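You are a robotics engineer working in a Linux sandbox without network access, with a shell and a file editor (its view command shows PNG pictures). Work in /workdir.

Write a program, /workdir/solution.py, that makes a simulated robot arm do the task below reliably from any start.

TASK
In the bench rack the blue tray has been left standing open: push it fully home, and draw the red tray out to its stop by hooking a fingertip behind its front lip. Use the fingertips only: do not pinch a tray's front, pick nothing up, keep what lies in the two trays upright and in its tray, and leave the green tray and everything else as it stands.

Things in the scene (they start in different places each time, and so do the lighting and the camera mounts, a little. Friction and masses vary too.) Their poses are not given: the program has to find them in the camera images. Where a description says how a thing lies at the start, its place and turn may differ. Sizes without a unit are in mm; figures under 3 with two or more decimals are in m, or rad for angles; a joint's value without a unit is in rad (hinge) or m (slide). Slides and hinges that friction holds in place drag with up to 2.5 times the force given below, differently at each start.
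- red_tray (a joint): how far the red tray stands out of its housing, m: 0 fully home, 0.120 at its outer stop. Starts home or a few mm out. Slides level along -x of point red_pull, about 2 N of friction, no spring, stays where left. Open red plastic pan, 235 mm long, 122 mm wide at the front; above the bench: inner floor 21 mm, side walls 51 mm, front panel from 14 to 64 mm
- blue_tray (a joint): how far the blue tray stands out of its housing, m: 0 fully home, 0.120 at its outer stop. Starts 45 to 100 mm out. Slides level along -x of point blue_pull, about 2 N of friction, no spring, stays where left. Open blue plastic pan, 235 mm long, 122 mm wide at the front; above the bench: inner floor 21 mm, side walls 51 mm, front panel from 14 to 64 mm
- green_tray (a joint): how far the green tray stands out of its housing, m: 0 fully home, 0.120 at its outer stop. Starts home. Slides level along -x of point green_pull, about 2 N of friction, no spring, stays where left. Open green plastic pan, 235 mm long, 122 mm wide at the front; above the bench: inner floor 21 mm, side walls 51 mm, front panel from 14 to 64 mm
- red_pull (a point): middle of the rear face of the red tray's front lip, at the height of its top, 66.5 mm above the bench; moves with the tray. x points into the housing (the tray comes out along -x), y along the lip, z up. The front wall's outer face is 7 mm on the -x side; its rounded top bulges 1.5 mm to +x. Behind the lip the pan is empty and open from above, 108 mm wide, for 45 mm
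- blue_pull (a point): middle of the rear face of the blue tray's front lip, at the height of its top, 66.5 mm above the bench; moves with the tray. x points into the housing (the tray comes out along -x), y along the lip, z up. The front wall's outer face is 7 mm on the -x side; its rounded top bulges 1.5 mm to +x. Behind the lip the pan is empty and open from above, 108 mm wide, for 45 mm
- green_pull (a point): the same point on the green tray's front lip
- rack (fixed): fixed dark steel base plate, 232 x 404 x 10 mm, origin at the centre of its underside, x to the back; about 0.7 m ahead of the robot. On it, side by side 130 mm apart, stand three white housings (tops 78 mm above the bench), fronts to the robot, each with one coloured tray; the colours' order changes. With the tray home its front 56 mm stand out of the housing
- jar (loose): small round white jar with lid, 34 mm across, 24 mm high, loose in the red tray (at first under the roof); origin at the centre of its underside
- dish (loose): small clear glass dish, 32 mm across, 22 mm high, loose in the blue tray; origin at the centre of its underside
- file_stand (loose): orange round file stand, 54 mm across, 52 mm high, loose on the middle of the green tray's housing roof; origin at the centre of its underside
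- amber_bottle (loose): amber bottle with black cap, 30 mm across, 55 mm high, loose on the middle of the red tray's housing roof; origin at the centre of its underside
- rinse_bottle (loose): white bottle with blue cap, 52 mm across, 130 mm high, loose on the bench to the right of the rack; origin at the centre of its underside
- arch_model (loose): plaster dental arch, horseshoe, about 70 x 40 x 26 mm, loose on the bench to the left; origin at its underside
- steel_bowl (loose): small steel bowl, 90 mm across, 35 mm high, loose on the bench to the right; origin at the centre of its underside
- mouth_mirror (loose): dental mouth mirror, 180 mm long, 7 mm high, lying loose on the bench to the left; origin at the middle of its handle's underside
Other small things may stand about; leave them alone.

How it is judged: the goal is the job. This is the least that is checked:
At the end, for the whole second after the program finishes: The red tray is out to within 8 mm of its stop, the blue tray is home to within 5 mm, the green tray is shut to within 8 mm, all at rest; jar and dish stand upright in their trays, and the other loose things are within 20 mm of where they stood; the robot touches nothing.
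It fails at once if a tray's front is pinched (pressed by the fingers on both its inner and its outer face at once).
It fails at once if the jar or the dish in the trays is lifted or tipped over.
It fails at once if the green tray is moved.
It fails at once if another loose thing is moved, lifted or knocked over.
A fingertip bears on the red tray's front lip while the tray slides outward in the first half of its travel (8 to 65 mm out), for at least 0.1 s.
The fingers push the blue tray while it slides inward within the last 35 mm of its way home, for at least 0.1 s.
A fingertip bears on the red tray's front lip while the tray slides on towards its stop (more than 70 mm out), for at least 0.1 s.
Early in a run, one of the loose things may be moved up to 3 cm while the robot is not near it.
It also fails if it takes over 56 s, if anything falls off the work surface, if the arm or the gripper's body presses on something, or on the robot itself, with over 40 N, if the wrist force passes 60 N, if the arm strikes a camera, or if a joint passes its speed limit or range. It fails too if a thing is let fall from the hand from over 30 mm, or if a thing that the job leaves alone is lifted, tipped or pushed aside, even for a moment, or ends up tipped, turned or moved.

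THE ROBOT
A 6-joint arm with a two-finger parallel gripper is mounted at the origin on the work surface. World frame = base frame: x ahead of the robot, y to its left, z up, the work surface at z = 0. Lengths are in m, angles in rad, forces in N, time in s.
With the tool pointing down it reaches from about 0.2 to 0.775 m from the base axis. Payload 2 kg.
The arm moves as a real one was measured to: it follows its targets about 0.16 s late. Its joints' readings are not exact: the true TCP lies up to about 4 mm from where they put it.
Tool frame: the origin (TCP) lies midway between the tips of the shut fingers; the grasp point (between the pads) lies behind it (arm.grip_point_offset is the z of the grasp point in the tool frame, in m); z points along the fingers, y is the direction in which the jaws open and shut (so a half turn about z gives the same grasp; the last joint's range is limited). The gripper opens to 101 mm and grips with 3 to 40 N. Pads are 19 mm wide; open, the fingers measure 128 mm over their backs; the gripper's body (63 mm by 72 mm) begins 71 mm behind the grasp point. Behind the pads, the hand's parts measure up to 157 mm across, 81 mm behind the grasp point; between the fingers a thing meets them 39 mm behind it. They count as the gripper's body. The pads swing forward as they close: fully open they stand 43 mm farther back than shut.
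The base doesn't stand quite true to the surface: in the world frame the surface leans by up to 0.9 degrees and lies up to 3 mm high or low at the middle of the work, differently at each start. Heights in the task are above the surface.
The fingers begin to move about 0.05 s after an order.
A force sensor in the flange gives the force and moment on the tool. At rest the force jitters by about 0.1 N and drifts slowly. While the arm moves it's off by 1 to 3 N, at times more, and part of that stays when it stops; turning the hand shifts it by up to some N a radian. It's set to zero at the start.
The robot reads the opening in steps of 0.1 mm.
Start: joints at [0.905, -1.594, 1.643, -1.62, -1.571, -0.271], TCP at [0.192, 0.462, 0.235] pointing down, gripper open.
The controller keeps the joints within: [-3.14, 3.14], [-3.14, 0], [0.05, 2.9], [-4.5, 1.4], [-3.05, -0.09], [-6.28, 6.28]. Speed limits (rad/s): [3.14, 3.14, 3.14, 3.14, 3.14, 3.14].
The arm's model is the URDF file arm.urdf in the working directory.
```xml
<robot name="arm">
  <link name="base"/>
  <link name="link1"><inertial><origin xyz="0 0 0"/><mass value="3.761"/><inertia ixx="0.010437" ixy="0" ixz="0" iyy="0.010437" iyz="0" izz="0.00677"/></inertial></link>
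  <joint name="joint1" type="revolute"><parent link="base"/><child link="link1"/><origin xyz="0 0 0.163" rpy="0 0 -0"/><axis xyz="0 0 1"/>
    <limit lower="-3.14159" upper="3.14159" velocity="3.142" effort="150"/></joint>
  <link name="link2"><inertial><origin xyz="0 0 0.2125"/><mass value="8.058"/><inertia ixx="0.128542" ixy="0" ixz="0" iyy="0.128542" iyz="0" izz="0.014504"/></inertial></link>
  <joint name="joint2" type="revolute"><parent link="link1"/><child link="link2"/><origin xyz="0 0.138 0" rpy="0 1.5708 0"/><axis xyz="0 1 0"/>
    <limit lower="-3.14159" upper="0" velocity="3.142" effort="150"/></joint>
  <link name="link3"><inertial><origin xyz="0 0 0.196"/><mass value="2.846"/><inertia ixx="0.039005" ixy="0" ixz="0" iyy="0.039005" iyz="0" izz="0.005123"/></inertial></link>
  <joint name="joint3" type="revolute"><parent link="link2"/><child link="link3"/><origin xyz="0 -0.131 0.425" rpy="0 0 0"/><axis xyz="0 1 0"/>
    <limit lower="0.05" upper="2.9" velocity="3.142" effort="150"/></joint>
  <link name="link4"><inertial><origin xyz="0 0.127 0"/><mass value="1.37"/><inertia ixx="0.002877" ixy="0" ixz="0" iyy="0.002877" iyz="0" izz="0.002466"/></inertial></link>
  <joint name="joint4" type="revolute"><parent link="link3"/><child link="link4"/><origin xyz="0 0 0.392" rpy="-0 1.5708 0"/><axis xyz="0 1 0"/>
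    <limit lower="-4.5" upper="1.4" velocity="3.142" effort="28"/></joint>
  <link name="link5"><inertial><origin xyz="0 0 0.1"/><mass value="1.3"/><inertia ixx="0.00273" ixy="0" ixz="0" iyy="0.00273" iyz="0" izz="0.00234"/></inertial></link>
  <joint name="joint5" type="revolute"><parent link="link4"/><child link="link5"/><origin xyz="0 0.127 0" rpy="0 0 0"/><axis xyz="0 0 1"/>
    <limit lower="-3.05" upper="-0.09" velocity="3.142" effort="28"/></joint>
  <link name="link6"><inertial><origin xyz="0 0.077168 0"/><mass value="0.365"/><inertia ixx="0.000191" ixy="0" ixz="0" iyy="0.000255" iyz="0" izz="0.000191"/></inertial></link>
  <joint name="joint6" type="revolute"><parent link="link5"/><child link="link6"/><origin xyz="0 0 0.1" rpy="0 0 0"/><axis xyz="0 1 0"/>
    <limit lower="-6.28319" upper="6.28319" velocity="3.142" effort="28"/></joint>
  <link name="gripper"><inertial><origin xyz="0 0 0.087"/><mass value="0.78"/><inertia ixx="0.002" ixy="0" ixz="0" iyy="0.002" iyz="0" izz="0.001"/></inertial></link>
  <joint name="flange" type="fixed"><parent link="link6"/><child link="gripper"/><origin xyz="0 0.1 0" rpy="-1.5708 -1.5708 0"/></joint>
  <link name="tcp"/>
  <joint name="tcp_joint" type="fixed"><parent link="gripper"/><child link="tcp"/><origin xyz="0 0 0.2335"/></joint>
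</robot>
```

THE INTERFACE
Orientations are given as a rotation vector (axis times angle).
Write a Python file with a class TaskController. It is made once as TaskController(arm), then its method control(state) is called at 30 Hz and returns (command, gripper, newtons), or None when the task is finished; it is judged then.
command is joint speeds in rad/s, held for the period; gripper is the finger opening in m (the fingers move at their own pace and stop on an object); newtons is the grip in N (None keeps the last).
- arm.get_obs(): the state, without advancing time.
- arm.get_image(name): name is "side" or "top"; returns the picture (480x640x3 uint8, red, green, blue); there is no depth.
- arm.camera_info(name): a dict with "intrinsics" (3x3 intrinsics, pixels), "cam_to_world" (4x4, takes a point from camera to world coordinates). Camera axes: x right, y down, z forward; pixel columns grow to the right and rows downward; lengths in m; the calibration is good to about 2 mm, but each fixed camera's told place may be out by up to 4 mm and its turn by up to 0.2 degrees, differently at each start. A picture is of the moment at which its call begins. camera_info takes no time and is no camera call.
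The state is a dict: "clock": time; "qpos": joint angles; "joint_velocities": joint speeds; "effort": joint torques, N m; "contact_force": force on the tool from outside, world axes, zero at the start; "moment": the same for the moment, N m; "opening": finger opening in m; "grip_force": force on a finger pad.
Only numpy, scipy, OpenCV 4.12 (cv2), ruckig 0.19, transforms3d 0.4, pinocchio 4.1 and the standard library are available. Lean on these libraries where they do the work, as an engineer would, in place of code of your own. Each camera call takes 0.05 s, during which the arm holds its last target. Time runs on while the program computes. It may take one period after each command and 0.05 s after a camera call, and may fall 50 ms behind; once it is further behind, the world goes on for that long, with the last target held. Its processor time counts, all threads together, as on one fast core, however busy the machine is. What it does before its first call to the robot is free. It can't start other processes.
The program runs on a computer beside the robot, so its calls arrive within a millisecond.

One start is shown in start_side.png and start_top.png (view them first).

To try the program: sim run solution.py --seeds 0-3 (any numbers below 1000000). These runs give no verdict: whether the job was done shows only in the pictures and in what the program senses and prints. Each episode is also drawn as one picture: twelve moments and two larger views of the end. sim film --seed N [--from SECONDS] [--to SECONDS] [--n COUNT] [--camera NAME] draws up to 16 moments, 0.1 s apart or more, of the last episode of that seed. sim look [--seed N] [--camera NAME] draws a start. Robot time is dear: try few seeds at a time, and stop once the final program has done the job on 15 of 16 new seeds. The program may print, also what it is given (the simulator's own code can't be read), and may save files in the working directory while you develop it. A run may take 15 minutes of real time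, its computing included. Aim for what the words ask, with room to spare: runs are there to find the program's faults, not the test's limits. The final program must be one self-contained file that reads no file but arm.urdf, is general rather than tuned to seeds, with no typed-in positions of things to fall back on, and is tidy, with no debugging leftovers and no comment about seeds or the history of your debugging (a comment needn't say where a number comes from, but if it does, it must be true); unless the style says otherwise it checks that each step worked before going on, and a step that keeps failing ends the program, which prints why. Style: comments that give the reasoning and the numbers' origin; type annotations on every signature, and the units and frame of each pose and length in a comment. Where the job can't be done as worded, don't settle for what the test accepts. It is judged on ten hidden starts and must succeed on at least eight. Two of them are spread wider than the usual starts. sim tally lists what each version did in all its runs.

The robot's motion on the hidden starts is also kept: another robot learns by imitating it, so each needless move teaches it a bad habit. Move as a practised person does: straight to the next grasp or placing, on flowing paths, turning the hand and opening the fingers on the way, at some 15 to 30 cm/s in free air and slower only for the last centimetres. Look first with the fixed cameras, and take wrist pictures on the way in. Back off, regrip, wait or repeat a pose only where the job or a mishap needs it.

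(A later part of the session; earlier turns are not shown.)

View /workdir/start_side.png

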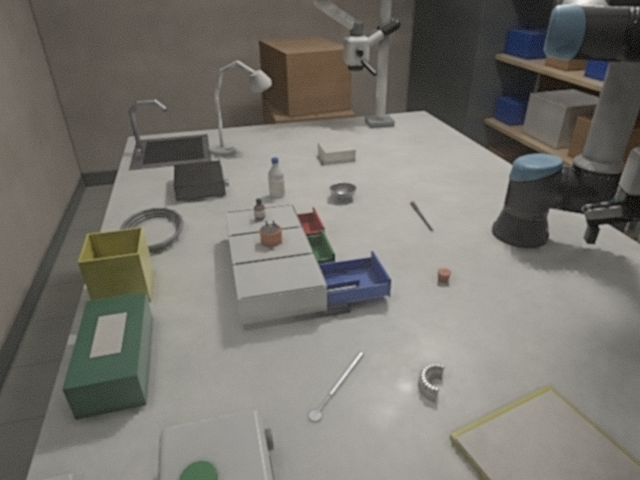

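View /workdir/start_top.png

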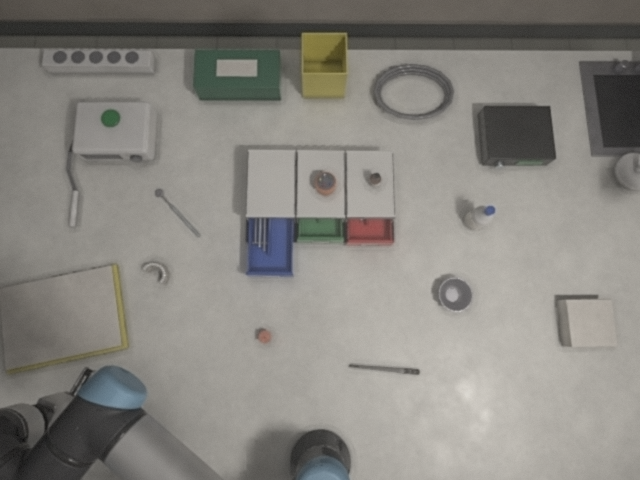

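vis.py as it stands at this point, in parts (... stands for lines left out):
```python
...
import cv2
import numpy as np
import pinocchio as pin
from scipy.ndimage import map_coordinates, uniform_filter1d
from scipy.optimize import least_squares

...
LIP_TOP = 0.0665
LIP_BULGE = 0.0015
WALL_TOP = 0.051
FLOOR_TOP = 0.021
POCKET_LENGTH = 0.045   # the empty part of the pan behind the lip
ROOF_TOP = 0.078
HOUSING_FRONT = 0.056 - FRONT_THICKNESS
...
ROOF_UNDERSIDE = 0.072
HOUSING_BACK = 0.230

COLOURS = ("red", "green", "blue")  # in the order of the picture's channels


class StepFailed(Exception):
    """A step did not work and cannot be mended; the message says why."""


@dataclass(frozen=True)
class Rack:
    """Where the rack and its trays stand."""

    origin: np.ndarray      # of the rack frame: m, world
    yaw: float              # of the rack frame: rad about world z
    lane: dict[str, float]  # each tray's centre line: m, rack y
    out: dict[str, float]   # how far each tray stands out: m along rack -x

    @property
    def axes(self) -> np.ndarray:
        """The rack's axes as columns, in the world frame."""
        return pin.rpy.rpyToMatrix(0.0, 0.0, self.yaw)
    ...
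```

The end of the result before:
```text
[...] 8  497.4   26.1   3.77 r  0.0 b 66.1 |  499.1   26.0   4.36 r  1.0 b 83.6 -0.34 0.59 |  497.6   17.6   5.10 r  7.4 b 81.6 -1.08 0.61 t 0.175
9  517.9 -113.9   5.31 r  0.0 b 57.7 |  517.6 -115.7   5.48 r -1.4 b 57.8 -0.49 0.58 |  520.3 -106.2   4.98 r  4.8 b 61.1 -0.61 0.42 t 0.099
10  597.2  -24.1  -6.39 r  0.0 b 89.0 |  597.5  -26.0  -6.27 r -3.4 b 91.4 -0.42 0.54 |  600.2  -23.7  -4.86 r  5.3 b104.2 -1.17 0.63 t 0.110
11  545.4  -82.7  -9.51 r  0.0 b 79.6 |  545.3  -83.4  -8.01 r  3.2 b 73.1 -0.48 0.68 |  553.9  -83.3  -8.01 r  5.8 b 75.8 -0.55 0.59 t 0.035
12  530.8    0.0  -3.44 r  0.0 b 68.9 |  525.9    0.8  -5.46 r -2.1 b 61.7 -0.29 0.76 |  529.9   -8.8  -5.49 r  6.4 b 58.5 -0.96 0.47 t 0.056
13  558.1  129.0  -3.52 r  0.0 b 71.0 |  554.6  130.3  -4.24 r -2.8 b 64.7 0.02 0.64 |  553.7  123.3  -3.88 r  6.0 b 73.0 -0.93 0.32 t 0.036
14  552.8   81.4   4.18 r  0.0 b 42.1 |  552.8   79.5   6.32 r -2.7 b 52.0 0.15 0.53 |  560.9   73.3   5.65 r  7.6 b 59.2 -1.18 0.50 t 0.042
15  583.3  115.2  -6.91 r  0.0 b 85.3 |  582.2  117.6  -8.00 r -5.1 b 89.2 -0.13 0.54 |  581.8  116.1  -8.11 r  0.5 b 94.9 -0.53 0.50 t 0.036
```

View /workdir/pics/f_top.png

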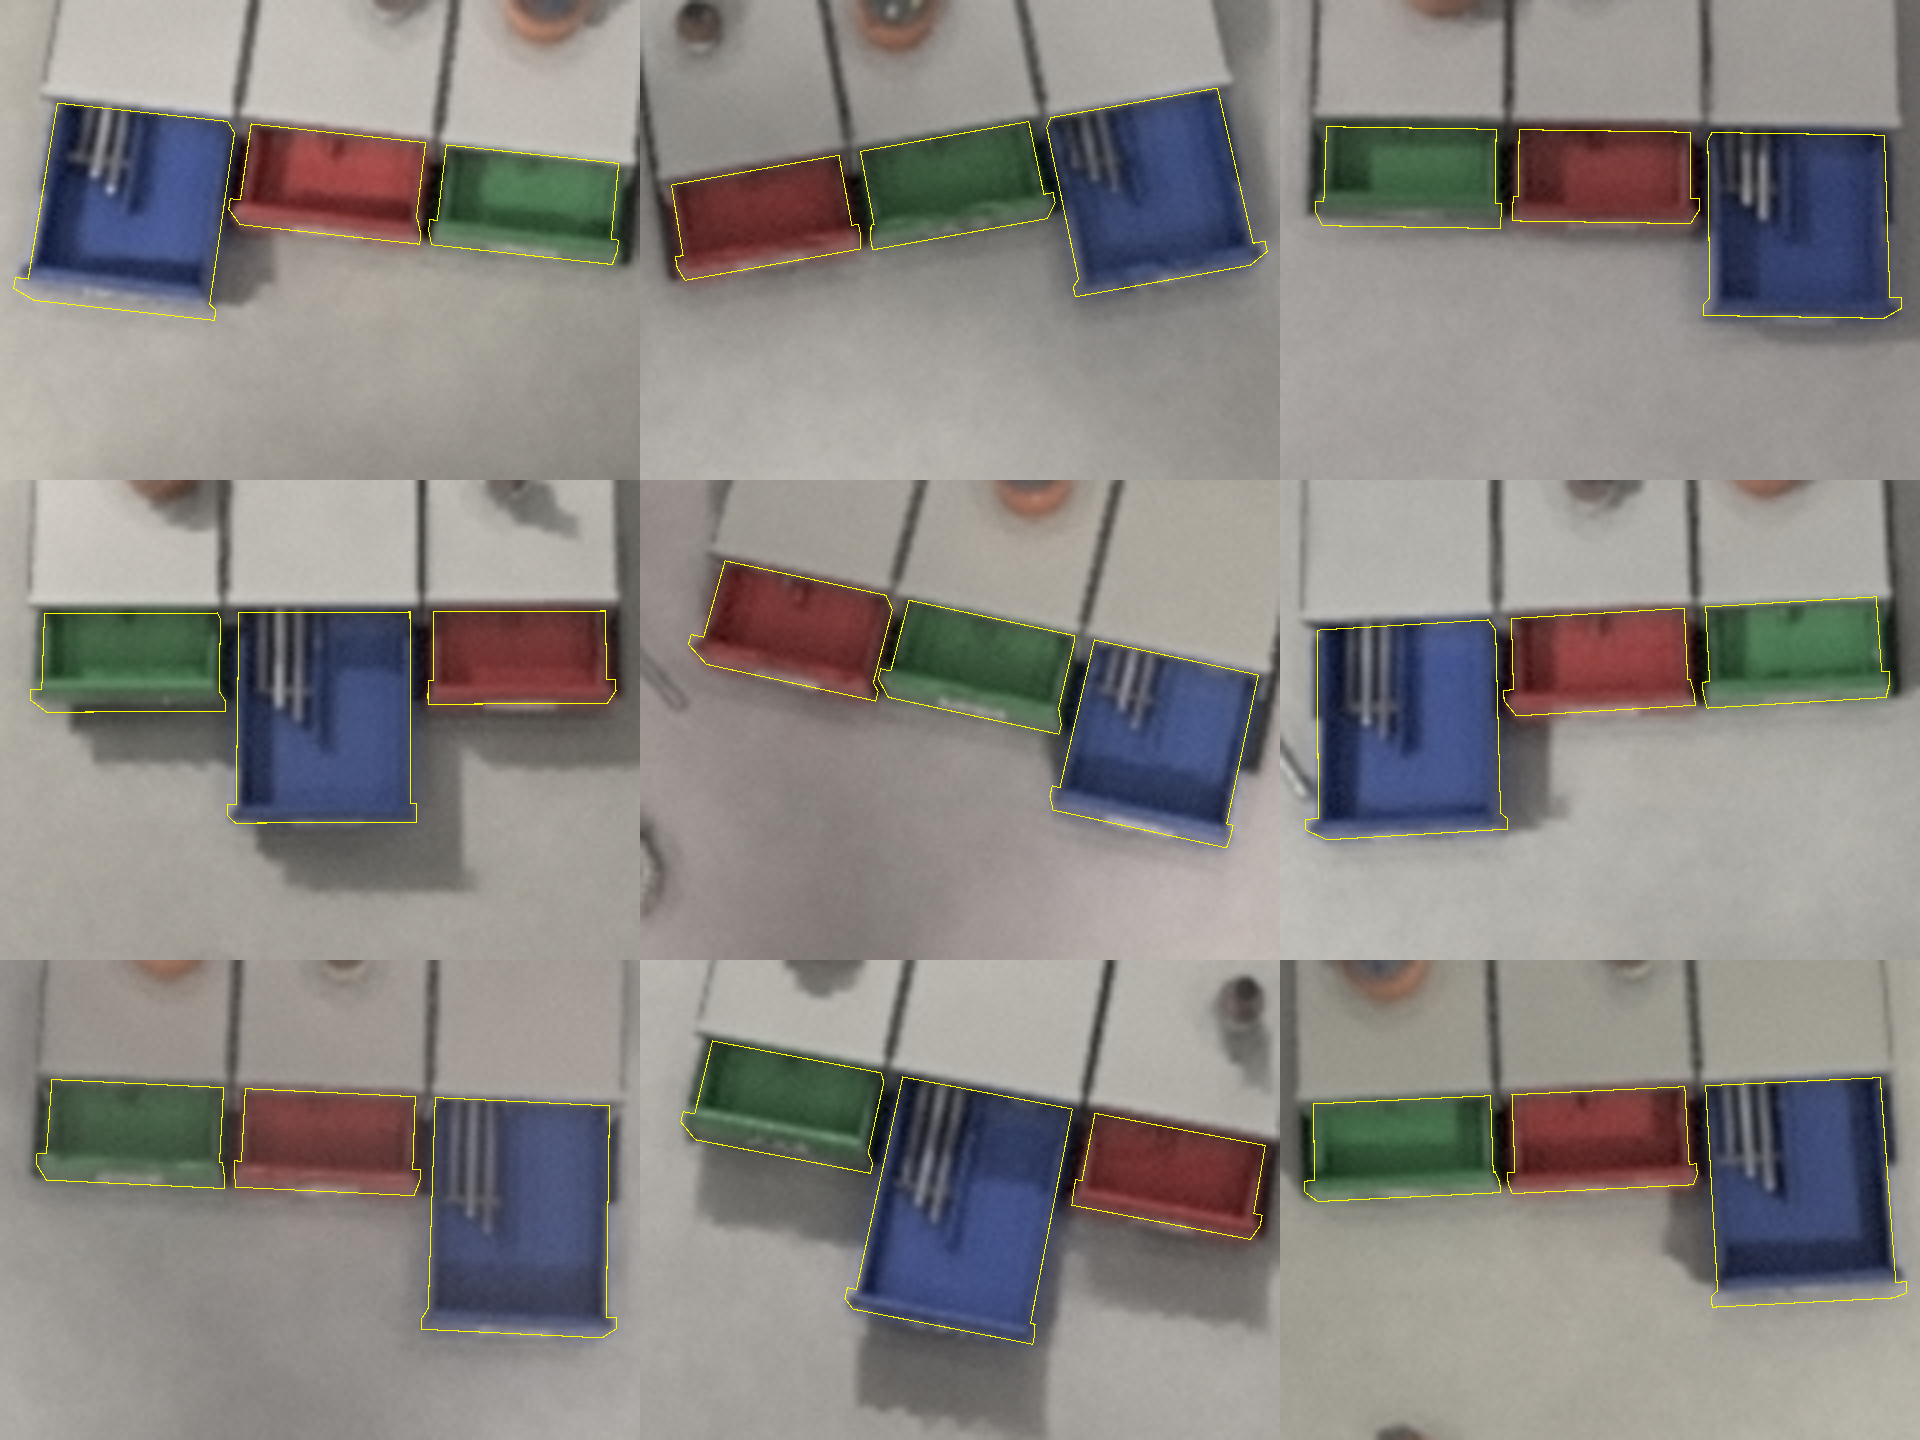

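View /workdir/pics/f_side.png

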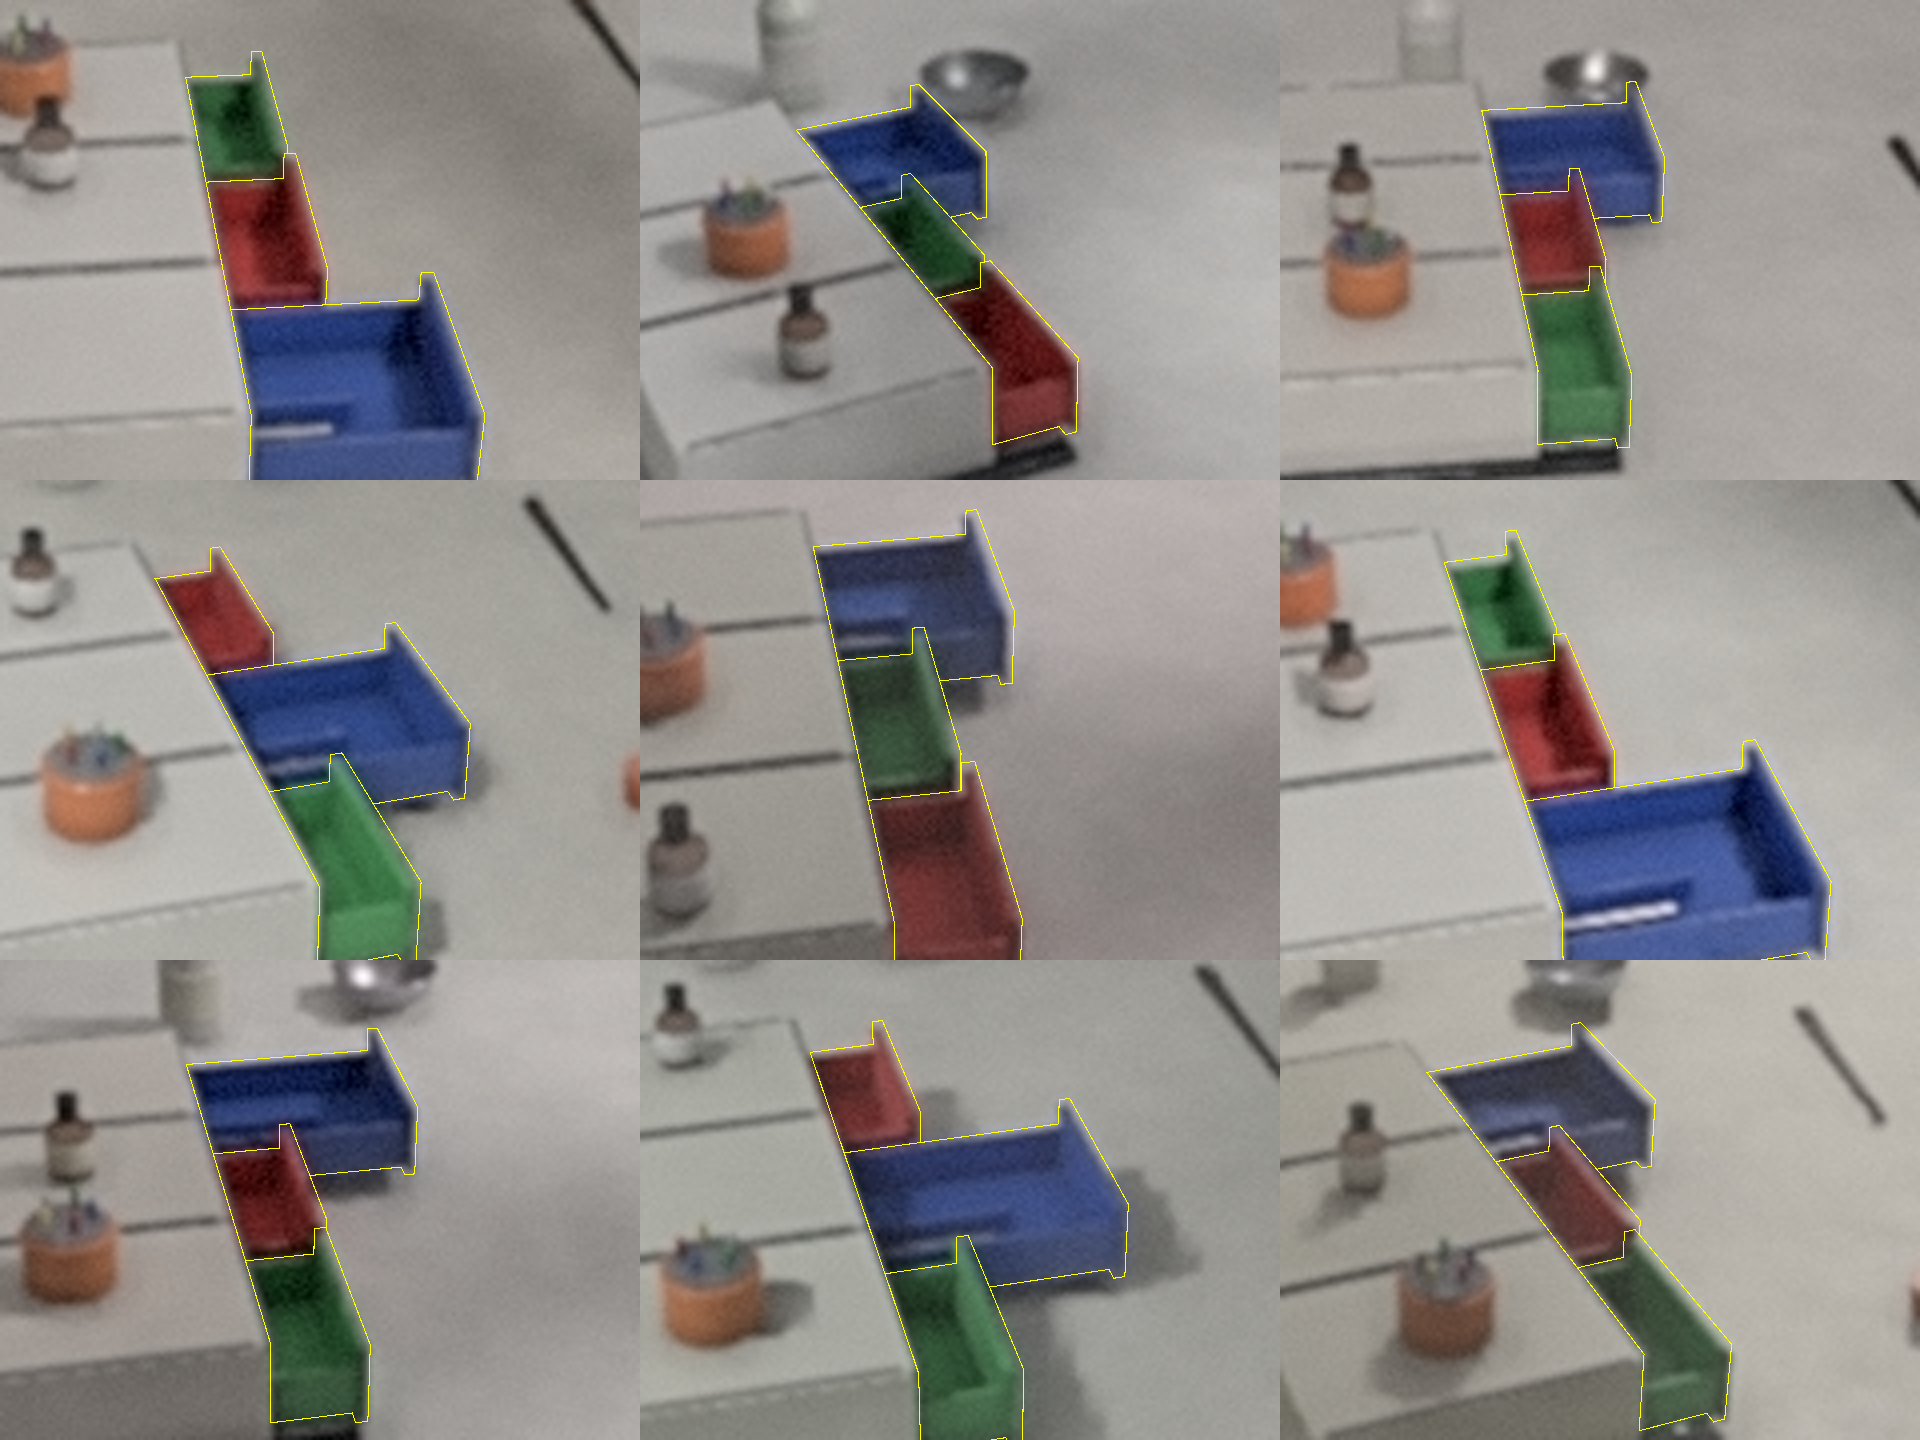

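```bash
cd /workdir; grep -v '#DBG' vis.py | sed 's/import map_coordinates, uniform_filter1d/import uniform_filter1d/' > solution.py
cat >> solution.py <<'E'


def locate_rack(top: View, side: View) -> Rack:
    """Find the rack from above, and average in the side view to shrink calibration errors."""
    first = fit_rack(top, guess_rack(top))
    try:
        second = fit_rack(side, first)
    except StepFailed:
        return first  # glare can wash the colours out at the side camera's low angle
    # Calibration and the bench's lean explain no more than about 20 mm and 2 degrees.
    if np.linalg.norm(second.origin - first.origin) > 0.02 or abs(second.yaw - first.yaw) > 0.035:
        return first
    return Rack((first.origin + second.origin) / 2, (first.yaw + second.yaw) / 2, first.lane,
                {c: (first.out[c] + second.out[c]) / 2 for c in COLOURS})


def measure_trays(view: View, rack: Rack) -> dict[str, float]:
    """How far each tray stands out now (m), wherever red and blue have been left."""
    for colour in ("red", "blue"):
        pixels = np.vstack([np.empty((0, 2)), *view.patches[colour]])
        trials = [replace(rack, out={**rack.out, colour: out}) for out in np.linspace(0, TRAVEL, 13)]
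        matches = [np.sum(np.abs(tray_distance(view, t, colour, pixels)) < 3.0) for t in trials]
        rack = trials[int(np.argmax(matches))]
    return fit_rack(view, rack).out


# --------------------------------------------------------------------------- moving

class Kinematics:
    """Forward and inverse kinematics of the TCP."""

    def __init__(self) -> None:
        self.model = pin.buildModelFromUrdf("arm.urdf")
        self.data = self.model.createData()
        self.tcp = self.model.getFrameId("tcp")

    def pose(self, joints: np.ndarray) -> pin.SE3:
        """The TCP's pose (m, world) at these joint angles (rad)."""
        pin.framesForwardKinematics(self.model, self.data, joints)
        return self.data.oMf[self.tcp].copy()

    def solve(self, goal: pin.SE3, joints: np.ndarray) -> np.ndarray:
        """Joint angles (rad) for a TCP pose (m, world), by Newton steps from nearby angles."""
        for _ in range(10):
            error = pin.log6(self.pose(joints).actInv(goal)).vector
            if np.linalg.norm(error) < 1e-6:
                if np.all((self.model.lowerPositionLimit < joints)
                          & (joints < self.model.upperPositionLimit)):
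                    return joints
                break
            jacobian = pin.computeFrameJacobian(self.model, self.data, joints, self.tcp, pin.LOCAL)
            joints = joints + np.linalg.solve(jacobian, error)
        raise StepFailed("the path leaves the arm's reach")


def plan_stroke(start: np.ndarray, legs: list[Leg]) -> np.ndarray:
    """TCP positions (m, world), one a period, from rest at `start` (m, world) along the legs."""
    corners = np.array([start] + [leg.end for leg in legs])
    spans = np.diff(corners, axis=0)
    lengths = np.maximum(np.linalg.norm(spans, axis=1), 1e-9)
    headings = spans / lengths[:, None]

    # Straight pieces joined by parabolas; a parabola takes at most half of either leg.
    u = np.linspace(0.0, 1.0, 41)[1:, None]
    points, limits = [start], [0.0]  # m, world; m/s
    for i, leg in enumerate(legs[:-1]):
        enter = leg.end - headings[i] * min(leg.blend, 0.49 * lengths[i])
        leave = leg.end + headings[i + 1] * min(leg.blend, 0.49 * lengths[i + 1])
        points.extend(points[-1] + u * (enter - points[-1]))
        points.extend((1 - u) ** 2 * enter + 2 * u * (1 - u) * leg.end + u ** 2 * leave)
        limits.extend([leg.speed] * len(u))
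        limits.extend(np.linspace(leg.speed, legs[i + 1].speed, len(u)))
    points.extend(points[-1] + u * (legs[-1].end - points[-1]))
    limits.extend([legs[-1].speed] * (len(u) - 1) + [0.0])

    # The fastest speeds that keep to the legs' limits and to ACCELERATION, along and across.
    path = np.array(points)
    arc = np.r_[0.0, np.cumsum(np.linalg.norm(np.diff(path, axis=0), axis=1) + 1e-9)]
    curvature = np.linalg.norm(np.gradient(np.gradient(path, arc, axis=0), arc, axis=0), axis=1)
    squared = np.minimum(np.square(limits), ACCELERATION / (curvature + 1e-9))
    speeds = np.sqrt(np.min(squared + 2 * ACCELERATION * np.abs(arc[:, None] - arc), axis=1))
    times = np.r_[0.0, np.cumsum(2 * np.diff(arc) / (speeds[1:] + speeds[:-1]))]
    ticks = np.arange(0.0, times[-1] + 2 * PERIOD, PERIOD)
    samples = np.column_stack([np.interp(ticks, times, axis) for axis in path.T])
    return uniform_filter1d(samples, 3, axis=0, mode="nearest")  # softens the jerk


class TaskController:
    """Runs the job as a generator that yields one command a period."""

    def __init__(self, arm: Any) -> None:
        self.arm = arm
        self.kinematics = Kinematics()
        self.state = arm.get_obs()
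        # The arm trails its targets, so paths go on from the target and not from the reading.
        self.target = np.array(self.state["qpos"])  # rad
        self.heading = np.zeros(3)  # of the last motion: unit vector, world
        self.rack: Rack
        self.job = self._job()

    def control(self, state: dict[str, Any]) -> Optional[Command]:
        """The next command, or None when the job is done or given up."""
        self.state = state
        try:
            return next(self.job, None)
        except StepFailed as failure:
            print(f"Giving up: {failure}.")
            return None

    def _job(self) -> Motion:
        """Look, shut blue, open red, lift clear and check."""
        self.rack = locate_rack(self._view("top"), self._view("side"))
        for step in (self._push_blue, self._draw_red):
            for attempt in range(1, ATTEMPTS + 1):
                try:
                    yield from step()
                    break
                except StepFailed as failure:
                    print(f"Attempt {attempt}: {failure}.")
                    yield from self._withdraw()
                    if attempt == ATTEMPTS:
                        raise
                    self.rack = replace(self.rack, out=measure_trays(self._view("side"), self.rack))
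        yield from self._withdraw()
        self._report()

    def _push_blue(self) -> Motion:
        """Swoop down in front of the blue tray and push on its front until it is home."""
        home = -FRONT_THICKNESS - TIP_HALF_WIDTH  # TCP with the tray home: m, rack x
        touch = home - self.rack.out["blue"]      # TCP on meeting the tray: m, rack x
        way_in = [Leg(self._point("blue", touch - 0.060, HOVER_HEIGHT), FREE_SPEED, 0.12),
                  Leg(self._point("blue", touch - 0.020, WORK_HEIGHT), NEAR_SPEED, 0.015)]
        miss = yield from self._slide_to_stop("blue", way_in, home, 1.0, SEEN_MARGIN)
        # The stop shows where the rack is by the arm's own reckoning, which takes
        # the cameras' and the joints' errors out of the tighter move into the red tray.
        self.rack = replace(self.rack, origin=self.rack.to_world([miss, 0.0, 0.0]),
                            out={**self.rack.out, "blue": 0.0})

    def _draw_red(self) -> Motion:
        """Hop over the red tray's lip, dip behind it and draw the tray out to its stop."""
        # The middle of the empty pocket, 12 mm clear of either end, and the stop: m, rack x.
        pocket = (LIP_BULGE + POCKET_LENGTH) / 2 - max(self.rack.out["red"], 0.0)
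        stop = LIP_BULGE + TIP_HALF_WIDTH - TRAVEL
        way_in = [*self._way_out(HOVER_HEIGHT),
                  Leg(self._point("red", pocket, HOVER_HEIGHT), FREE_SPEED, 0.025),
                  Leg(self._point("red", pocket, WORK_HEIGHT), SLIDE_SPEED, 0.008)]
        yield from self._slide_to_stop("red", way_in, stop, -1.0, FELT_MARGIN)

    def _slide_to_stop(self, colour: str, way_in: list[Leg], stop: float, sense: float,
                       margin: float) -> Generator[Command, None, float]:
        """Go along `way_in`, then slide a tray along rack x (`sense` +1 or -1) until it stops.

        The TCP should stop at `stop` (m, rack x); it creeps from `margin` (m) before that,
        and a stop over twice as far off is a failure. Returns found minus expected (m, rack x).
        """
        def ahead(distance: float) -> np.ndarray:
            """The TCP (m, world) this far (m) past the expected stop."""
            return self._point(colour, stop + sense * distance, WORK_HEIGHT)

        direction = sense * self.rack.axes[:, 0]  # world
        legs = list(way_in)
        if (ahead(-margin) - legs[-1].end) @ direction > 0.0:
            legs.append(Leg(ahead(-margin), SLIDE_SPEED, 0.001))
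        legs.append(Leg(ahead(2 * margin + LAG * CREEP_SPEED), CREEP_SPEED))

        drags: deque[float] = deque(maxlen=round(0.8 / PERIOD))  # N, against the motion
        for command in self._follow(legs):
            past = (self._tcp() - ahead(0.0)) @ direction  # m
            drags.append(-self.state["contact_force"] @ direction)
            # The recent median holds the slide's friction and the sensor's offset.
            if past > -2 * margin and drags[-1] - np.median(drags) > STOP_FORCE:
                return sense * past
            if len(drags) > 2 * LAG / PERIOD:  # by now the previous contact is released
                self._check_hand(colour)
            yield command
        raise StepFailed(f"the {colour} tray's stop was not felt")

    def _check_hand(self, colour: str) -> None:
        """Fail if the hand has run into something, or comes down to the trays still open."""
        if np.linalg.norm(self.state["contact_force"]) > BLOCKED_FORCE:
            raise StepFailed(f"the hand was blocked short of the {colour} tray's stop")
        if self._tcp()[2] < LIP_TOP and self.state["opening"] > 0.005:
            raise StepFailed("the fingers did not shut")

    def _way_out(self, height: float) -> list[Leg]:
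        """Legs that ease the fingertips off what they touch and rise to `height` (m, world z)."""
        if self._tcp()[2] > height:
            return []
        free = self._tcp() - RELEASE * self.heading  # m, world
        return [Leg(free, NEAR_SPEED, 0.010), Leg(np.r_[free[:2], height], FREE_SPEED, 0.025)]

    def _withdraw(self) -> Motion:
        """Lift the hand clear of the trays and let the arm catch up."""
        legs = self._way_out(PARK_HEIGHT) or [Leg(self._tcp() - RELEASE * self.heading, NEAR_SPEED)]
        yield from self._follow(legs, turn=False)
        for _ in range(round(LAG / PERIOD)):
            yield np.zeros(6), 0.0, GRIP_FORCE

    def _follow(self, legs: list[Leg], turn: bool = True) -> Motion:
        """Move along the legs, shutting the fingers and squaring the hand to the rack on the way."""
        start = self.kinematics.pose(self.target)
        points = plan_stroke(start.translation, legs)
        # Pointing down with the jaws' axis along the lip, both fingertips lie on the same face
        # of a tray's front and cannot pinch it. Of the two such turns, take the nearer.
        squared = [self.rack.axes @ np.diag([s, -s, -1.0]) for s in (1.0, -1.0)]
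        swing = min((pin.log3(start.rotation.T @ r) for r in squared), key=np.linalg.norm) * turn
        # The turn is spread over the first 85 % of the way to the first corner.
        travelled = np.cumsum(np.linalg.norm(np.diff(points, axis=0, prepend=points[:1]), axis=1))
        turning = max(0.85 * np.linalg.norm(legs[0].end - start.translation), 0.05)  # m
        previous = start.translation
        for point, share in zip(points, np.minimum(travelled / turning, 1.0)):
            rotation = start.rotation @ pin.exp3(swing * share ** 2 * (3 - 2 * share))
            speeds = (self.kinematics.solve(pin.SE3(rotation, point), self.target) - self.target) / PERIOD
            speeds /= max(1.0, np.abs(speeds).max() / JOINT_SPEED)
            yield speeds, 0.0, GRIP_FORCE
            # Reached only if the command was sent; the caller may break off instead.
            self.target = self.target + speeds * PERIOD
            if np.linalg.norm(point - previous) > 1e-5:
                self.heading = (point - previous) / np.linalg.norm(point - previous)
            previous = point

    def _report(self) -> None:
        """Check with the side camera that the trays stand where their stops were felt."""
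        try:
            out = measure_trays(self._view("side"), self.rack)
        except StepFailed as failure:
            print(f"Both stops were felt, but the side camera cannot confirm them: {failure}.")
            return
        seen = f"the side camera sees red {out['red'] * 1e3:.0f} mm and blue {out['blue'] * 1e3:.0f} mm out"
        if out["red"] < TRAVEL - SEEN_MARGIN or out["blue"] > SEEN_MARGIN:
            raise StepFailed(f"both stops were felt, yet {seen}")
        print(f"Done: both stops were felt, and {seen}.")

    def _view(self, camera: str) -> View:
        """A fresh picture from a fixed camera."""
        return View(self.arm.get_image(camera), self.arm.camera_info(camera))

    def _tcp(self) -> np.ndarray:
        """Where the joint readings put the TCP: m, world."""
        return self.kinematics.pose(np.asarray(self.state["qpos"])).translation.copy()

    def _point(self, colour: str, x: float, z: float) -> np.ndarray:
        """The point (m, world) on a tray's centre line at `x` and `z` (m, rack)."""
        return self.rack.to_world([x, self.rack.lane[colour], z])
E
python3 - <<'E'
t=open('solution.py').read()
t=t.replace('''COLOURS = (''','''# ---- The robot, from its description ----
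PERIOD = 1 / 30          # s
LAG = 0.16               # s by which the arm trails its targets
TIP_HALF_WIDTH = 0.0095  # m along tool x: half a pad
JOINT_SPEED = 2.0        # rad/s, well under the limit of 3.14
GRIP_FORCE = 10.0        # N; the fingers only have to stay shut

# ---- Heights of the TCP (m, rack z). The bench's lean and offset and the joints'
# errors can add up to about 11 mm. ----
WORK_HEIGHT = LIP_TOP - 0.018   # overlaps the lip, and is 27 mm above a tray's floor
HOVER_HEIGHT = LIP_TOP + 0.022  # passes over the lips
PARK_HEIGHT = LIP_TOP + 0.050   # leaves the trays in the side camera's sight

# ---- Motion and touch ----
FREE_SPEED = 0.28     # m/s
NEAR_SPEED = 0.15     # m/s within a few centimetres of a tray
SLIDE_SPEED = 0.09    # m/s; tipping the squat jar or dish takes a jolt of some 0.4 m/s
CREEP_SPEED = 0.018   # m/s; the target then runs only 3 mm ahead of the arm at a stop
ACCELERATION = 0.7    # m/s^2
RELEASE = 0.008       # m to back off from a contact before rising, so as not to rub the lip
SEEN_MARGIN = 0.009   # m of doubt about a stop placed by the cameras
FELT_MARGIN = 0.005   # m of doubt about a stop placed from the other tray's felt stop
STOP_FORCE = 7.0      # N on top of the sliding drag; a slide's friction is 5 N at most
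BLOCKED_FORCE = 22.0  # N; more than friction, STOP_FORCE and the sensor's errors together
ATTEMPTS = 2          # at each tray

COLOURS = (''',1)
t=t.replace('''

class StepFailed''','''
Command = tuple[np.ndarray, float, float]  # joint speeds (rad/s), opening (m), grip (N)
Motion = Generator[Command, None, None]


class StepFailed''',1)
t=t.replace('''@dataclass(frozen=True)
class Rack''','''@dataclass(frozen=True)
class Leg:
    """One straight piece of a stroke."""

    end: np.ndarray     # of the TCP: m, world
    speed: float        # m/s at most
    blend: float = 0.0  # m before and after `end` over which the corner is rounded


@dataclass(frozen=True)
class Rack''',1).replace("FLOOR_TOP = 0.021\n","").replace("A step did not work and cannot be mended;","A step did not work;")
open('solution.py','w').write(t)
E
cat > tail.py <<'E'

import pickle, time
_Base=TaskController
class TaskController(_Base):
    def __init__(s,arm):
        super().__init__(arm); s.log=[]
    def _slide_to_stop(s,c,*a):
        r=yield from super()._slide_to_stop(c,*a)
        print(c,'miss %.1f t %.2f'%(r*1e3,s.state['clock']), 'out %.0f lane %.0f yaw %.1f'%(s.rack.out[c]*1e3,s.rack.lane[c]*1e3,np.degrees(s.rack.yaw)))
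        return r
    def control(s,st):
        c=super().control(st)
        s.log.append(np.r_[st['clock'],s._tcp(),s.kinematics.pose(s.target).translation,st['contact_force'],st['opening']])
        if c is None:
            f='data/r_%d.pkl'%time.time_ns(); print(f)
            d={n:(s.arm.get_image(n), s.arm.camera_info(n)) for n in ('top','side')}
            pickle.dump(dict(d,log=np.array(s.log),o=s.rack.origin,R=s.rack.axes,lane=s.rack.lane,yaw=s.rack.yaw),open(f,'wb'))
        return c
E
cat > go.sh <<'E'
cat solution.py tail.py $2 > dev.py; sim run dev.py --seeds $1 > o.txt; grep -v 'data/r_\|printed' o.txt
python3 - <<'P'
import re,os
for s,f in re.findall(r'seed (\d+):.*?(data/r_\S+)',open('o.txt').read(),re.S): os.rename(f,'data/run%s.pkl'%s)
P
E
bash go.sh 0-1; python3 -c "import matplotlib"
```

```text
seed 0: ran (9.5 s, 0.15 s of it while the program computed)
  peaks (forces smoothed over 0.04 s; joint_speed as a share of its limit): {'wrist_N': 34.15, 'joint_speed': 0.39}
    blue miss -0.2 t 3.59 out 64 lane 130 yaw -8.1
    red miss 0.5 t 6.99 out 2 lane 0 yaw -8.1
    Done: both stops were felt, and the side camera sees red 120 mm and blue 2 mm out.
seed 1: ran (11.17 s, 0.12 s of it while the program computed)
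  peaks (forces smoothed over 0.04 s; joint_speed as a share of its limit): {'wrist_N': 34.22, 'joint_speed': 0.27}
    blue miss 0.1 t 4.88 out 59 lane -130 yaw 7.9
    red miss 2.6 t 8.68 out -1 lane 130 yaw 7.9
    Done: both stops were felt, and the side camera sees red 118 mm and blue 2 mm out.
seed 0 drawn, picture: /workdir/pics/film_22_0.png
seed 1 drawn, picture: /workdir/pics/film_22_1.png
2 run
Traceback (most recent call last):
  File "<string>", line 1, in <module>
    import matplotlib
ModuleNotFoundError: No module named 'matplotlib'
```

View /workdir/pics/film_22_0.png

```bash
cd /workdir; cat > lg.py <<'E'
import pickle,sys,numpy as np
d=pickle.load(open(f'data/run{sys.argv[1]}.pkl','rb'));L=d['log'];R=d['R'];o=d['o']
for i,r in enumerate(L):
    f=r[7:10]@R
    if i%4==0 or abs(f[0])>7: print('%5.2f | %7.1f %6.1f %6.1f | %7.1f %6.1f %6.1f | %6.1f %5.1f %5.1f | %.1f'%(r[0],*(r[1:4]-o)@R*1e3,*(r[4:7]-o)@R*1e3,*f,r[10]*1e3))
E
python3 lg.py 0
```

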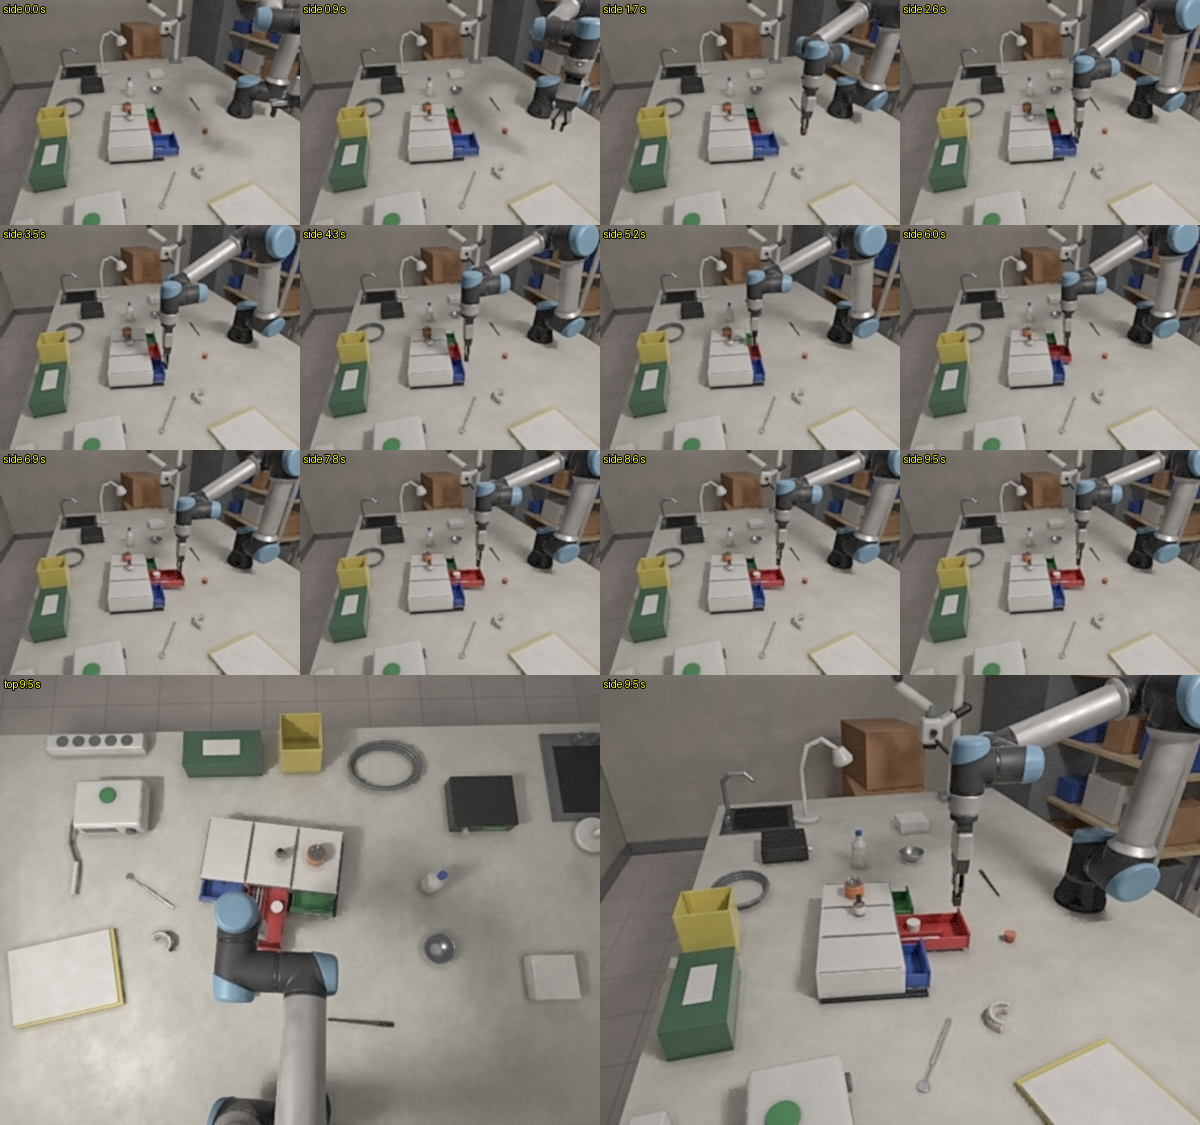

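```text
 0.00 |  -405.3  318.0  235.0 |  -405.3  318.0  235.0 |    0.0   0.0   0.0 | 100.8
 0.33 |  -404.9  317.7  234.8 |  -401.9  315.5  233.1 |   -0.4  -0.2   0.5 | 95.9
 0.46 |  -401.4  315.2  232.8 |  -390.9  307.7  227.0 |   -1.6  -0.1   0.2 | 82.9
 0.59 |  -390.8  307.9  227.1 |  -370.1  293.0  215.5 |   -2.0   1.2  -1.1 | 64.4
 0.72 |  -371.3  294.3  216.4 |  -342.9  273.7  200.5 |   -0.9  -0.5  -0.2 | 41.5
 0.86 |  -345.6  276.3  202.2 |  -315.1  254.0  185.1 |    2.0  -1.8  -0.3 | 23.8
 0.99 |  -318.3  257.0  187.1 |  -287.4  234.3  169.8 |    2.6   0.2  -0.9 | 6.9
 1.12 |  -290.6  237.4  171.8 |  -259.6  214.6  154.4 |    3.8  -0.6   0.1 | 0.0
 1.26 |  -262.9  217.7  156.4 |  -231.9  194.9  139.0 |    4.7  -2.4   0.1 | -0.0
 1.39 |  -235.2  198.1  141.1 |  -204.8  175.9  123.8 |    5.4  -2.8  -0.9 | -0.0
 1.52 |  -208.2  179.3  125.9 |  -179.6  159.2  109.2 |    5.4  -4.7   0.6 | -0.0
 1.66 |  -183.0  162.3  111.3 |  -156.6  145.1   95.1 |    6.4  -4.9   0.1 | -0.0
 1.79 |  -159.8  147.9   97.1 |  -136.3  134.6   81.4 |    5.6  -5.2  -0.8 | -0.0
 1.86 |  -149.2  141.9   90.2 |  -127.4  131.3   74.5 |    7.1  -6.4  -0.3 | -0.0
 1.89 |  -144.2  139.3   86.7 |  -123.4  130.4   71.1 |    7.6  -5.2   0.2 | -0.0
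 1.93 |  -139.3  137.1   83.3 |  -119.7  130.1   67.6 |    7.8  -5.2  -0.4 | -0.0
 1.96 |  -134.7  135.1   79.9 |  -116.2  130.0   64.2 |    7.2  -6.3  -0.2 | -0.0
 2.06 |  -122.3  131.7   69.6 |  -105.4  130.0   54.5 |    6.3  -5.9  -0.2 | -0.0
 2.19 |  -107.4  130.4   57.2 |   -90.9  130.0   49.0 |    5.9  -6.0  -0.4 | -0.0
 2.33 |   -93.2  130.1   50.7 |   -78.6  130.0   48.5 |    6.4  -5.6  -0.5 | -0.0
 2.46 |   -80.4  130.0   48.9 |   -66.6  130.0   48.5 |    6.3  -5.4  -0.7 | -0.0
 2.59 |   -68.6  130.1   48.6 |   -54.6  130.0   48.5 |    0.9  -6.4   3.6 | -0.0
 2.73 |   -56.6  130.0   48.6 |   -42.6  130.0   48.5 |    1.2  -6.7   2.5 | -0.0
 2.86 |   -44.6  130.0   48.6 |   -30.6  130.0   48.5 |    0.8  -7.4   3.9 | -0.0
 2.99 |   -33.1  130.0   48.5 |   -23.9  130.0   48.5 |    1.5  -7.5   3.0 | -0.0
 3.12 |   -25.9  130.0   48.5 |   -21.5  130.0   48.5 |    2.2  -6.9   2.6 | -0.0
 3.26 |   -22.4  130.0   48.5 |   -19.1  130.0   48.5 |    2.0  -6.8   3.8 | -0.0
 3.39 |   -19.8  130.0   48.5 |   -16.7  130.0   48.5 |    1.4  -7.4   3.7 | -0.0
 3.52 |   -17.3  129.9   48.5 |   -14.3  130.0   48.5 |    1.4  -6.7   3.0 | -0.0
 3.59 |   -16.5  130.0   48.5 |   -13.1  130.0   48.5 |   -9.3  -8.3  11.6 | -0.0
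 3.62 |   -16.4  130.0   48.5 |   -13.2  130.0   48.5 |  -15.1 -10.1  15.7 | -0.0
 3.66 |   -16.3  130.0   48.4 |   -13.7  130.0   48.5 |  -19.9 -11.2  19.4 | 0.0
 3.69 |   -16.3  130.0   48.5 |   -14.9  130.0   48.5 |  -22.5 -11.6  21.1 | 0.0
 3.73 |   -16.2  130.0   48.5 |   -16.7  130.0   48.5 |  -21.9 -11.7  20.2 | 0.0
 3.76 |   -16.4  130.1   48.5 |   -18.8  130.0   48.6 |  -16.3 -10.6  15.9 | -0.0
 3.79 |   -16.6  130.1   48.5 |   -20.8  130.0   49.1 |   -6.9  -9.0   8.7 | -0.0
 3.92 |   -20.0  130.0   49.9 |   -24.4  130.0   58.8 |    5.8  -5.2  -1.3 | -0.0
 4.06 |   -23.5  129.9   59.0 |   -24.0  128.6   76.4 |    6.4  -5.2  -0.5 | -0.0
 4.19 |   -23.4  128.0   73.7 |   -20.6  119.0   86.2 |    6.4  -5.6  -0.5 | -0.0
 4.22 |   -23.0  126.5   76.9 |   -19.1  114.7   87.5 |    7.3  -5.7   0.1 | -0.0
 4.26 |   -22.3  124.6   79.7 |   -17.4  109.6   88.2 |    7.3  -5.7  -0.2 | -0.0
 4.33 |   -20.2  118.7   83.9 |   -13.0   97.1   88.5 |    4.9  -4.6  -0.5 | -0.0
 4.46 |   -13.1   98.3   87.6 |    -1.5   64.4   88.5 |    7.0  -4.0  -0.1 | -0.0
 4.59 |    -2.4   68.1   88.4 |     9.9   31.9   88.5 |    6.7  -5.1  -1.1 | -0.0
 4.62 |     0.5   60.1   88.4 |    12.2   25.4   88.4 |    7.4  -6.1  -0.4 | -0.0
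 4.72 |     8.4   37.4   88.4 |    17.4   10.5   86.0 |    6.5  -5.7  -0.6 | -0.0
 4.86 |    16.1   15.2   85.5 |    20.7    1.2   76.0 |    6.9  -6.8  -0.3 | -0.0
 4.99 |    19.9    4.1   76.6 |    21.1   -0.0   63.1 |    7.3  -6.0   0.5 | -0.0
 5.06 |    20.6    1.8   70.7 |    21.0   -0.0   57.1 |    7.2  -6.4  -0.4 | -0.0
 5.12 |    20.9    0.8   64.7 |    19.9   -0.0   52.1 |    5.6  -6.1  -0.5 | -0.0
 5.22 |    20.1    0.2   56.5 |    14.1    0.0   48.7 |    7.8  -5.9   0.1 | -0.0
 5.26 |    19.1    0.1   54.3 |    11.2    0.0   48.5 |    7.4  -6.5   0.1 | -0.0
 5.29 |    17.7    0.1   52.5 |     8.2    0.0   48.5 |    7.5  -5.7  -0.5 | -0.0
 5.36 |    13.8    0.0   50.3 |     2.2    0.0   48.5 |    7.0  -5.4   0.4 | -0.0
 5.39 |    11.4    0.0   49.7 |    -0.8   -0.0   48.5 |    7.1  -5.2  -0.7 | -0.0
 5.46 |     6.3   -0.0   49.1 |    -6.8   -0.0   48.5 |    8.8  -5.9   0.5 | -0.0
 5.49 |     3.8    0.0   49.0 |    -9.8   -0.0   48.5 |   10.2  -6.0   1.0 | -0.0
 5.53 |     1.0    0.0   49.0 |   -12.8   -0.0   48.5 |   10.2  -6.0   1.6 | -0.0
 5.56 |    -1.9    0.0   49.0 |   -15.8   -0.0   48.5 |   10.0  -5.0   1.8 | -0.0
 5.59 |    -4.8    0.0   49.0 |   -18.8   -0.0   48.5 |    8.7  -5.0   1.5 | -0.0
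 5.62 |    -7.8    0.0   48.9 |   -21.8   -0.0   48.5 |    9.7  -4.6   0.8 | -0.0
 5.66 |   -10.7    0.1   48.9 |   -24.8   -0.0   48.5 |   10.7  -5.0   1.4 | -0.0
 5.69 |   -13.7    0.1   48.9 |   -27.8   -0.0   48.5 |   10.1  -5.3   1.5 | -0.0
 5.72 |   -16.7    0.1   48.9 |   -30.8   -0.0   48.5 |   11.3  -5.3   2.2 | -0.0
 5.76 |   -19.7    0.1   48.9 |   -33.8   -0.0   48.5 |    9.9  -4.6   0.8 | -0.0
 5.79 |   -22.7    0.1   48.9 |   -36.8   -0.0   48.5 |   10.6  -5.1   1.2 | -0.0
 5.83 |   -25.7    0.1   48.9 |   -39.8   -0.0   48.5 |   10.2  -4.9   0.8 | -0.0
 5.86 |   -28.7    0.1   48.9 |   -42.8   -0.0   48.5 |   10.6  -4.4   0.9 | -0.0
 5.89 |   -31.7    0.1   48.9 |   -45.8   -0.0   48.5 |   10.3  -5.4   1.0 | -0.0
 5.92 |   -34.8    0.1   48.9 |   -48.8   -0.0   48.5 |   10.7  -4.4   1.1 | -0.0
 5.96 |   -37.8    0.2   48.9 |   -51.8   -0.0   48.5 |   10.4  -4.3   0.8 | -0.0
 5.99 |   -40.8    0.2   48.9 |   -54.8   -0.0   48.5 |   10.5  -2.8   0.4 | -0.0
 6.03 |   -43.8    0.2   48.8 |   -57.8   -0.0   48.5 |    9.7  -3.3   0.6 | -0.0
 6.06 |   -46.8    0.2   48.8 |   -60.8   -0.0   48.5 |   10.5  -3.6  -0.0 | -0.0
 6.09 |   -49.8    0.2   48.8 |   -63.8   -0.0   48.5 |   10.5  -3.4  -0.8 | -0.0
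 6.12 |   -52.8    0.2   48.8 |   -66.8   -0.0   48.5 |   10.0  -3.8  -0.2 | -0.0
 6.16 |   -55.8    0.2   48.8 |   -69.8   -0.0   48.5 |    9.5  -3.4   0.0 | -0.0
 6.19 |   -58.8    0.2   48.8 |   -72.8   -0.0   48.5 |   10.3  -4.7  -0.2 | -0.0
 6.22 |   -61.8    0.2   48.8 |   -75.8   -0.0   48.5 |    9.5  -4.9  -0.6 | -0.0
 6.26 |   -64.8    0.2   48.8 |   -78.8   -0.0   48.5 |    9.5  -3.9  -0.6 | -0.0
 6.29 |   -67.8    0.2   48.8 |   -81.8   -0.0   48.5 |    9.7  -3.9   0.0 | -0.0
 6.33 |   -70.8    0.3   48.8 |   -84.8   -0.0   48.5 |    9.5  -3.6   0.3 | -0.0
 6.36 |   -73.9    0.3   48.8 |   -87.8   -0.0   48.5 |   10.3  -3.7  -0.5 | -0.0
 6.39 |   -76.9    0.3   48.8 |   -90.8   -0.0   48.5 |   10.2  -3.9  -0.8 | -0.0
 6.42 |   -79.9    0.3   48.8 |   -93.8   -0.0   48.5 |    9.0  -3.2  -1.2 | -0.0
 6.46 |   -82.9    0.3   48.8 |   -96.8   -0.0   48.5 |    9.7  -3.1  -1.1 | -0.0
 6.49 |   -85.9    0.3   48.8 |   -99.6   -0.0   48.5 |    9.4  -3.0  -1.4 | -0.0
 6.53 |   -88.9    0.3   48.8 |  -102.0   -0.0   48.5 |    9.8  -3.8  -1.7 | -0.0
 6.56 |   -91.8    0.3   48.7 |  -103.7   -0.0   48.5 |    8.8  -3.9  -1.6 | -0.0
 6.59 |   -94.6    0.3   48.7 |  -104.9   -0.0   48.5 |    9.5  -3.1  -1.2 | -0.0
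 6.62 |   -97.1    0.3   48.7 |  -105.6   -0.0   48.5 |    8.8  -3.2  -0.6 | -0.0
 6.66 |   -99.3    0.3   48.7 |  -106.2   -0.0   48.5 |   10.0  -2.4  -0.7 | -0.0
 6.69 |  -101.1    0.3   48.7 |  -106.8   -0.0   48.5 |   10.2  -2.6  -0.8 | -0.0
 6.72 |  -102.6    0.3   48.7 |  -107.4   -0.0   48.5 |   10.0  -3.0  -0.8 | -0.0
 6.76 |  -103.8    0.3   48.7 |  -108.0   -0.0   48.5 |    8.7  -3.3  -0.6 | -0.0
 6.79 |  -104.8    0.3   48.7 |  -108.6   -0.0   48.5 |    8.9  -3.4  -0.9 | -0.0
 6.83 |  -105.6    0.3   48.7 |  -109.2   -0.0   48.5 |    9.6  -3.0  -0.8 | -0.0
 6.86 |  -106.4    0.3   48.7 |  -109.8   -0.0   48.5 |    9.1  -2.9  -0.7 | -0.0
 6.89 |  -107.1    0.3   48.8 |  -110.4   -0.0   48.5 |    9.5  -3.0   0.8 | -0.0
 6.92 |  -107.8    0.3   48.7 |  -111.0   -0.0   48.5 |    9.1  -2.4   0.4 | -0.0
 6.96 |  -108.4    0.3   48.8 |  -111.6   -0.0   48.5 |   14.0  -2.8  -1.5 | -0.0
 6.99 |  -108.5    0.3   48.9 |  -112.2   -0.0   48.5 |   20.2  -2.2  -7.7 | -0.0
 7.03 |  -108.7    0.3   49.0 |  -112.1    0.0   48.5 |   26.1  -2.0 -13.5 | -0.1
 7.06 |  -108.8    0.3   49.1 |  -111.6    0.0   48.5 |   30.9  -1.4 -17.7 | -0.1
 7.09 |  -108.9    0.3   49.2 |  -110.4    0.0   48.6 |   33.5  -0.7 -20.7 | -0.1
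 7.12 |  -108.9    0.3   49.2 |  -108.5    0.1   48.6 |   33.8  -1.1 -20.9 | -0.1
 7.16 |  -108.8    0.3   49.1 |  -106.4    0.1   48.8 |   30.2  -0.9 -17.7 | -0.1
 7.19 |  -108.5    0.3   49.1 |  -104.4    0.2   49.4 |   22.8  -1.6 -12.3 | -0.1
 7.22 |  -108.2    0.2   48.9 |  -102.8    0.2   50.6 |   12.7  -2.7  -5.5 | -0.1
 7.26 |  -107.7    0.2   48.9 |  -101.7    0.3   52.6 |    6.1  -5.3  -1.2 | -0.0
 7.39 |  -103.2    0.2   53.4 |  -100.5    0.3   69.1 |    6.5  -5.4  -0.5 | -0.0
 7.53 |  -101.1    0.2   68.5 |  -100.5    0.3   94.7 |    7.0  -5.1  -1.3 | -0.0
 7.66 |  -100.3    0.3   90.9 |  -100.5    0.3  111.6 |    6.4  -5.7  -0.4 | -0.0
 7.79 |  -100.1    0.3  107.7 |  -100.5    0.3  116.4 |    6.6  -4.9  -0.1 | -0.0
 7.86 |  -100.2    0.3  112.3 |  -100.5    0.3  116.5 |    7.3  -5.7   0.7 | -0.0
 7.89 |  -100.2    0.3  113.6 |  -100.5    0.3  116.5 |    7.0  -5.3  -0.0 | -0.0
 7.92 |  -100.3    0.3  114.6 |  -100.5    0.3  116.5 |    6.7  -5.2  -0.5 | -0.0
```

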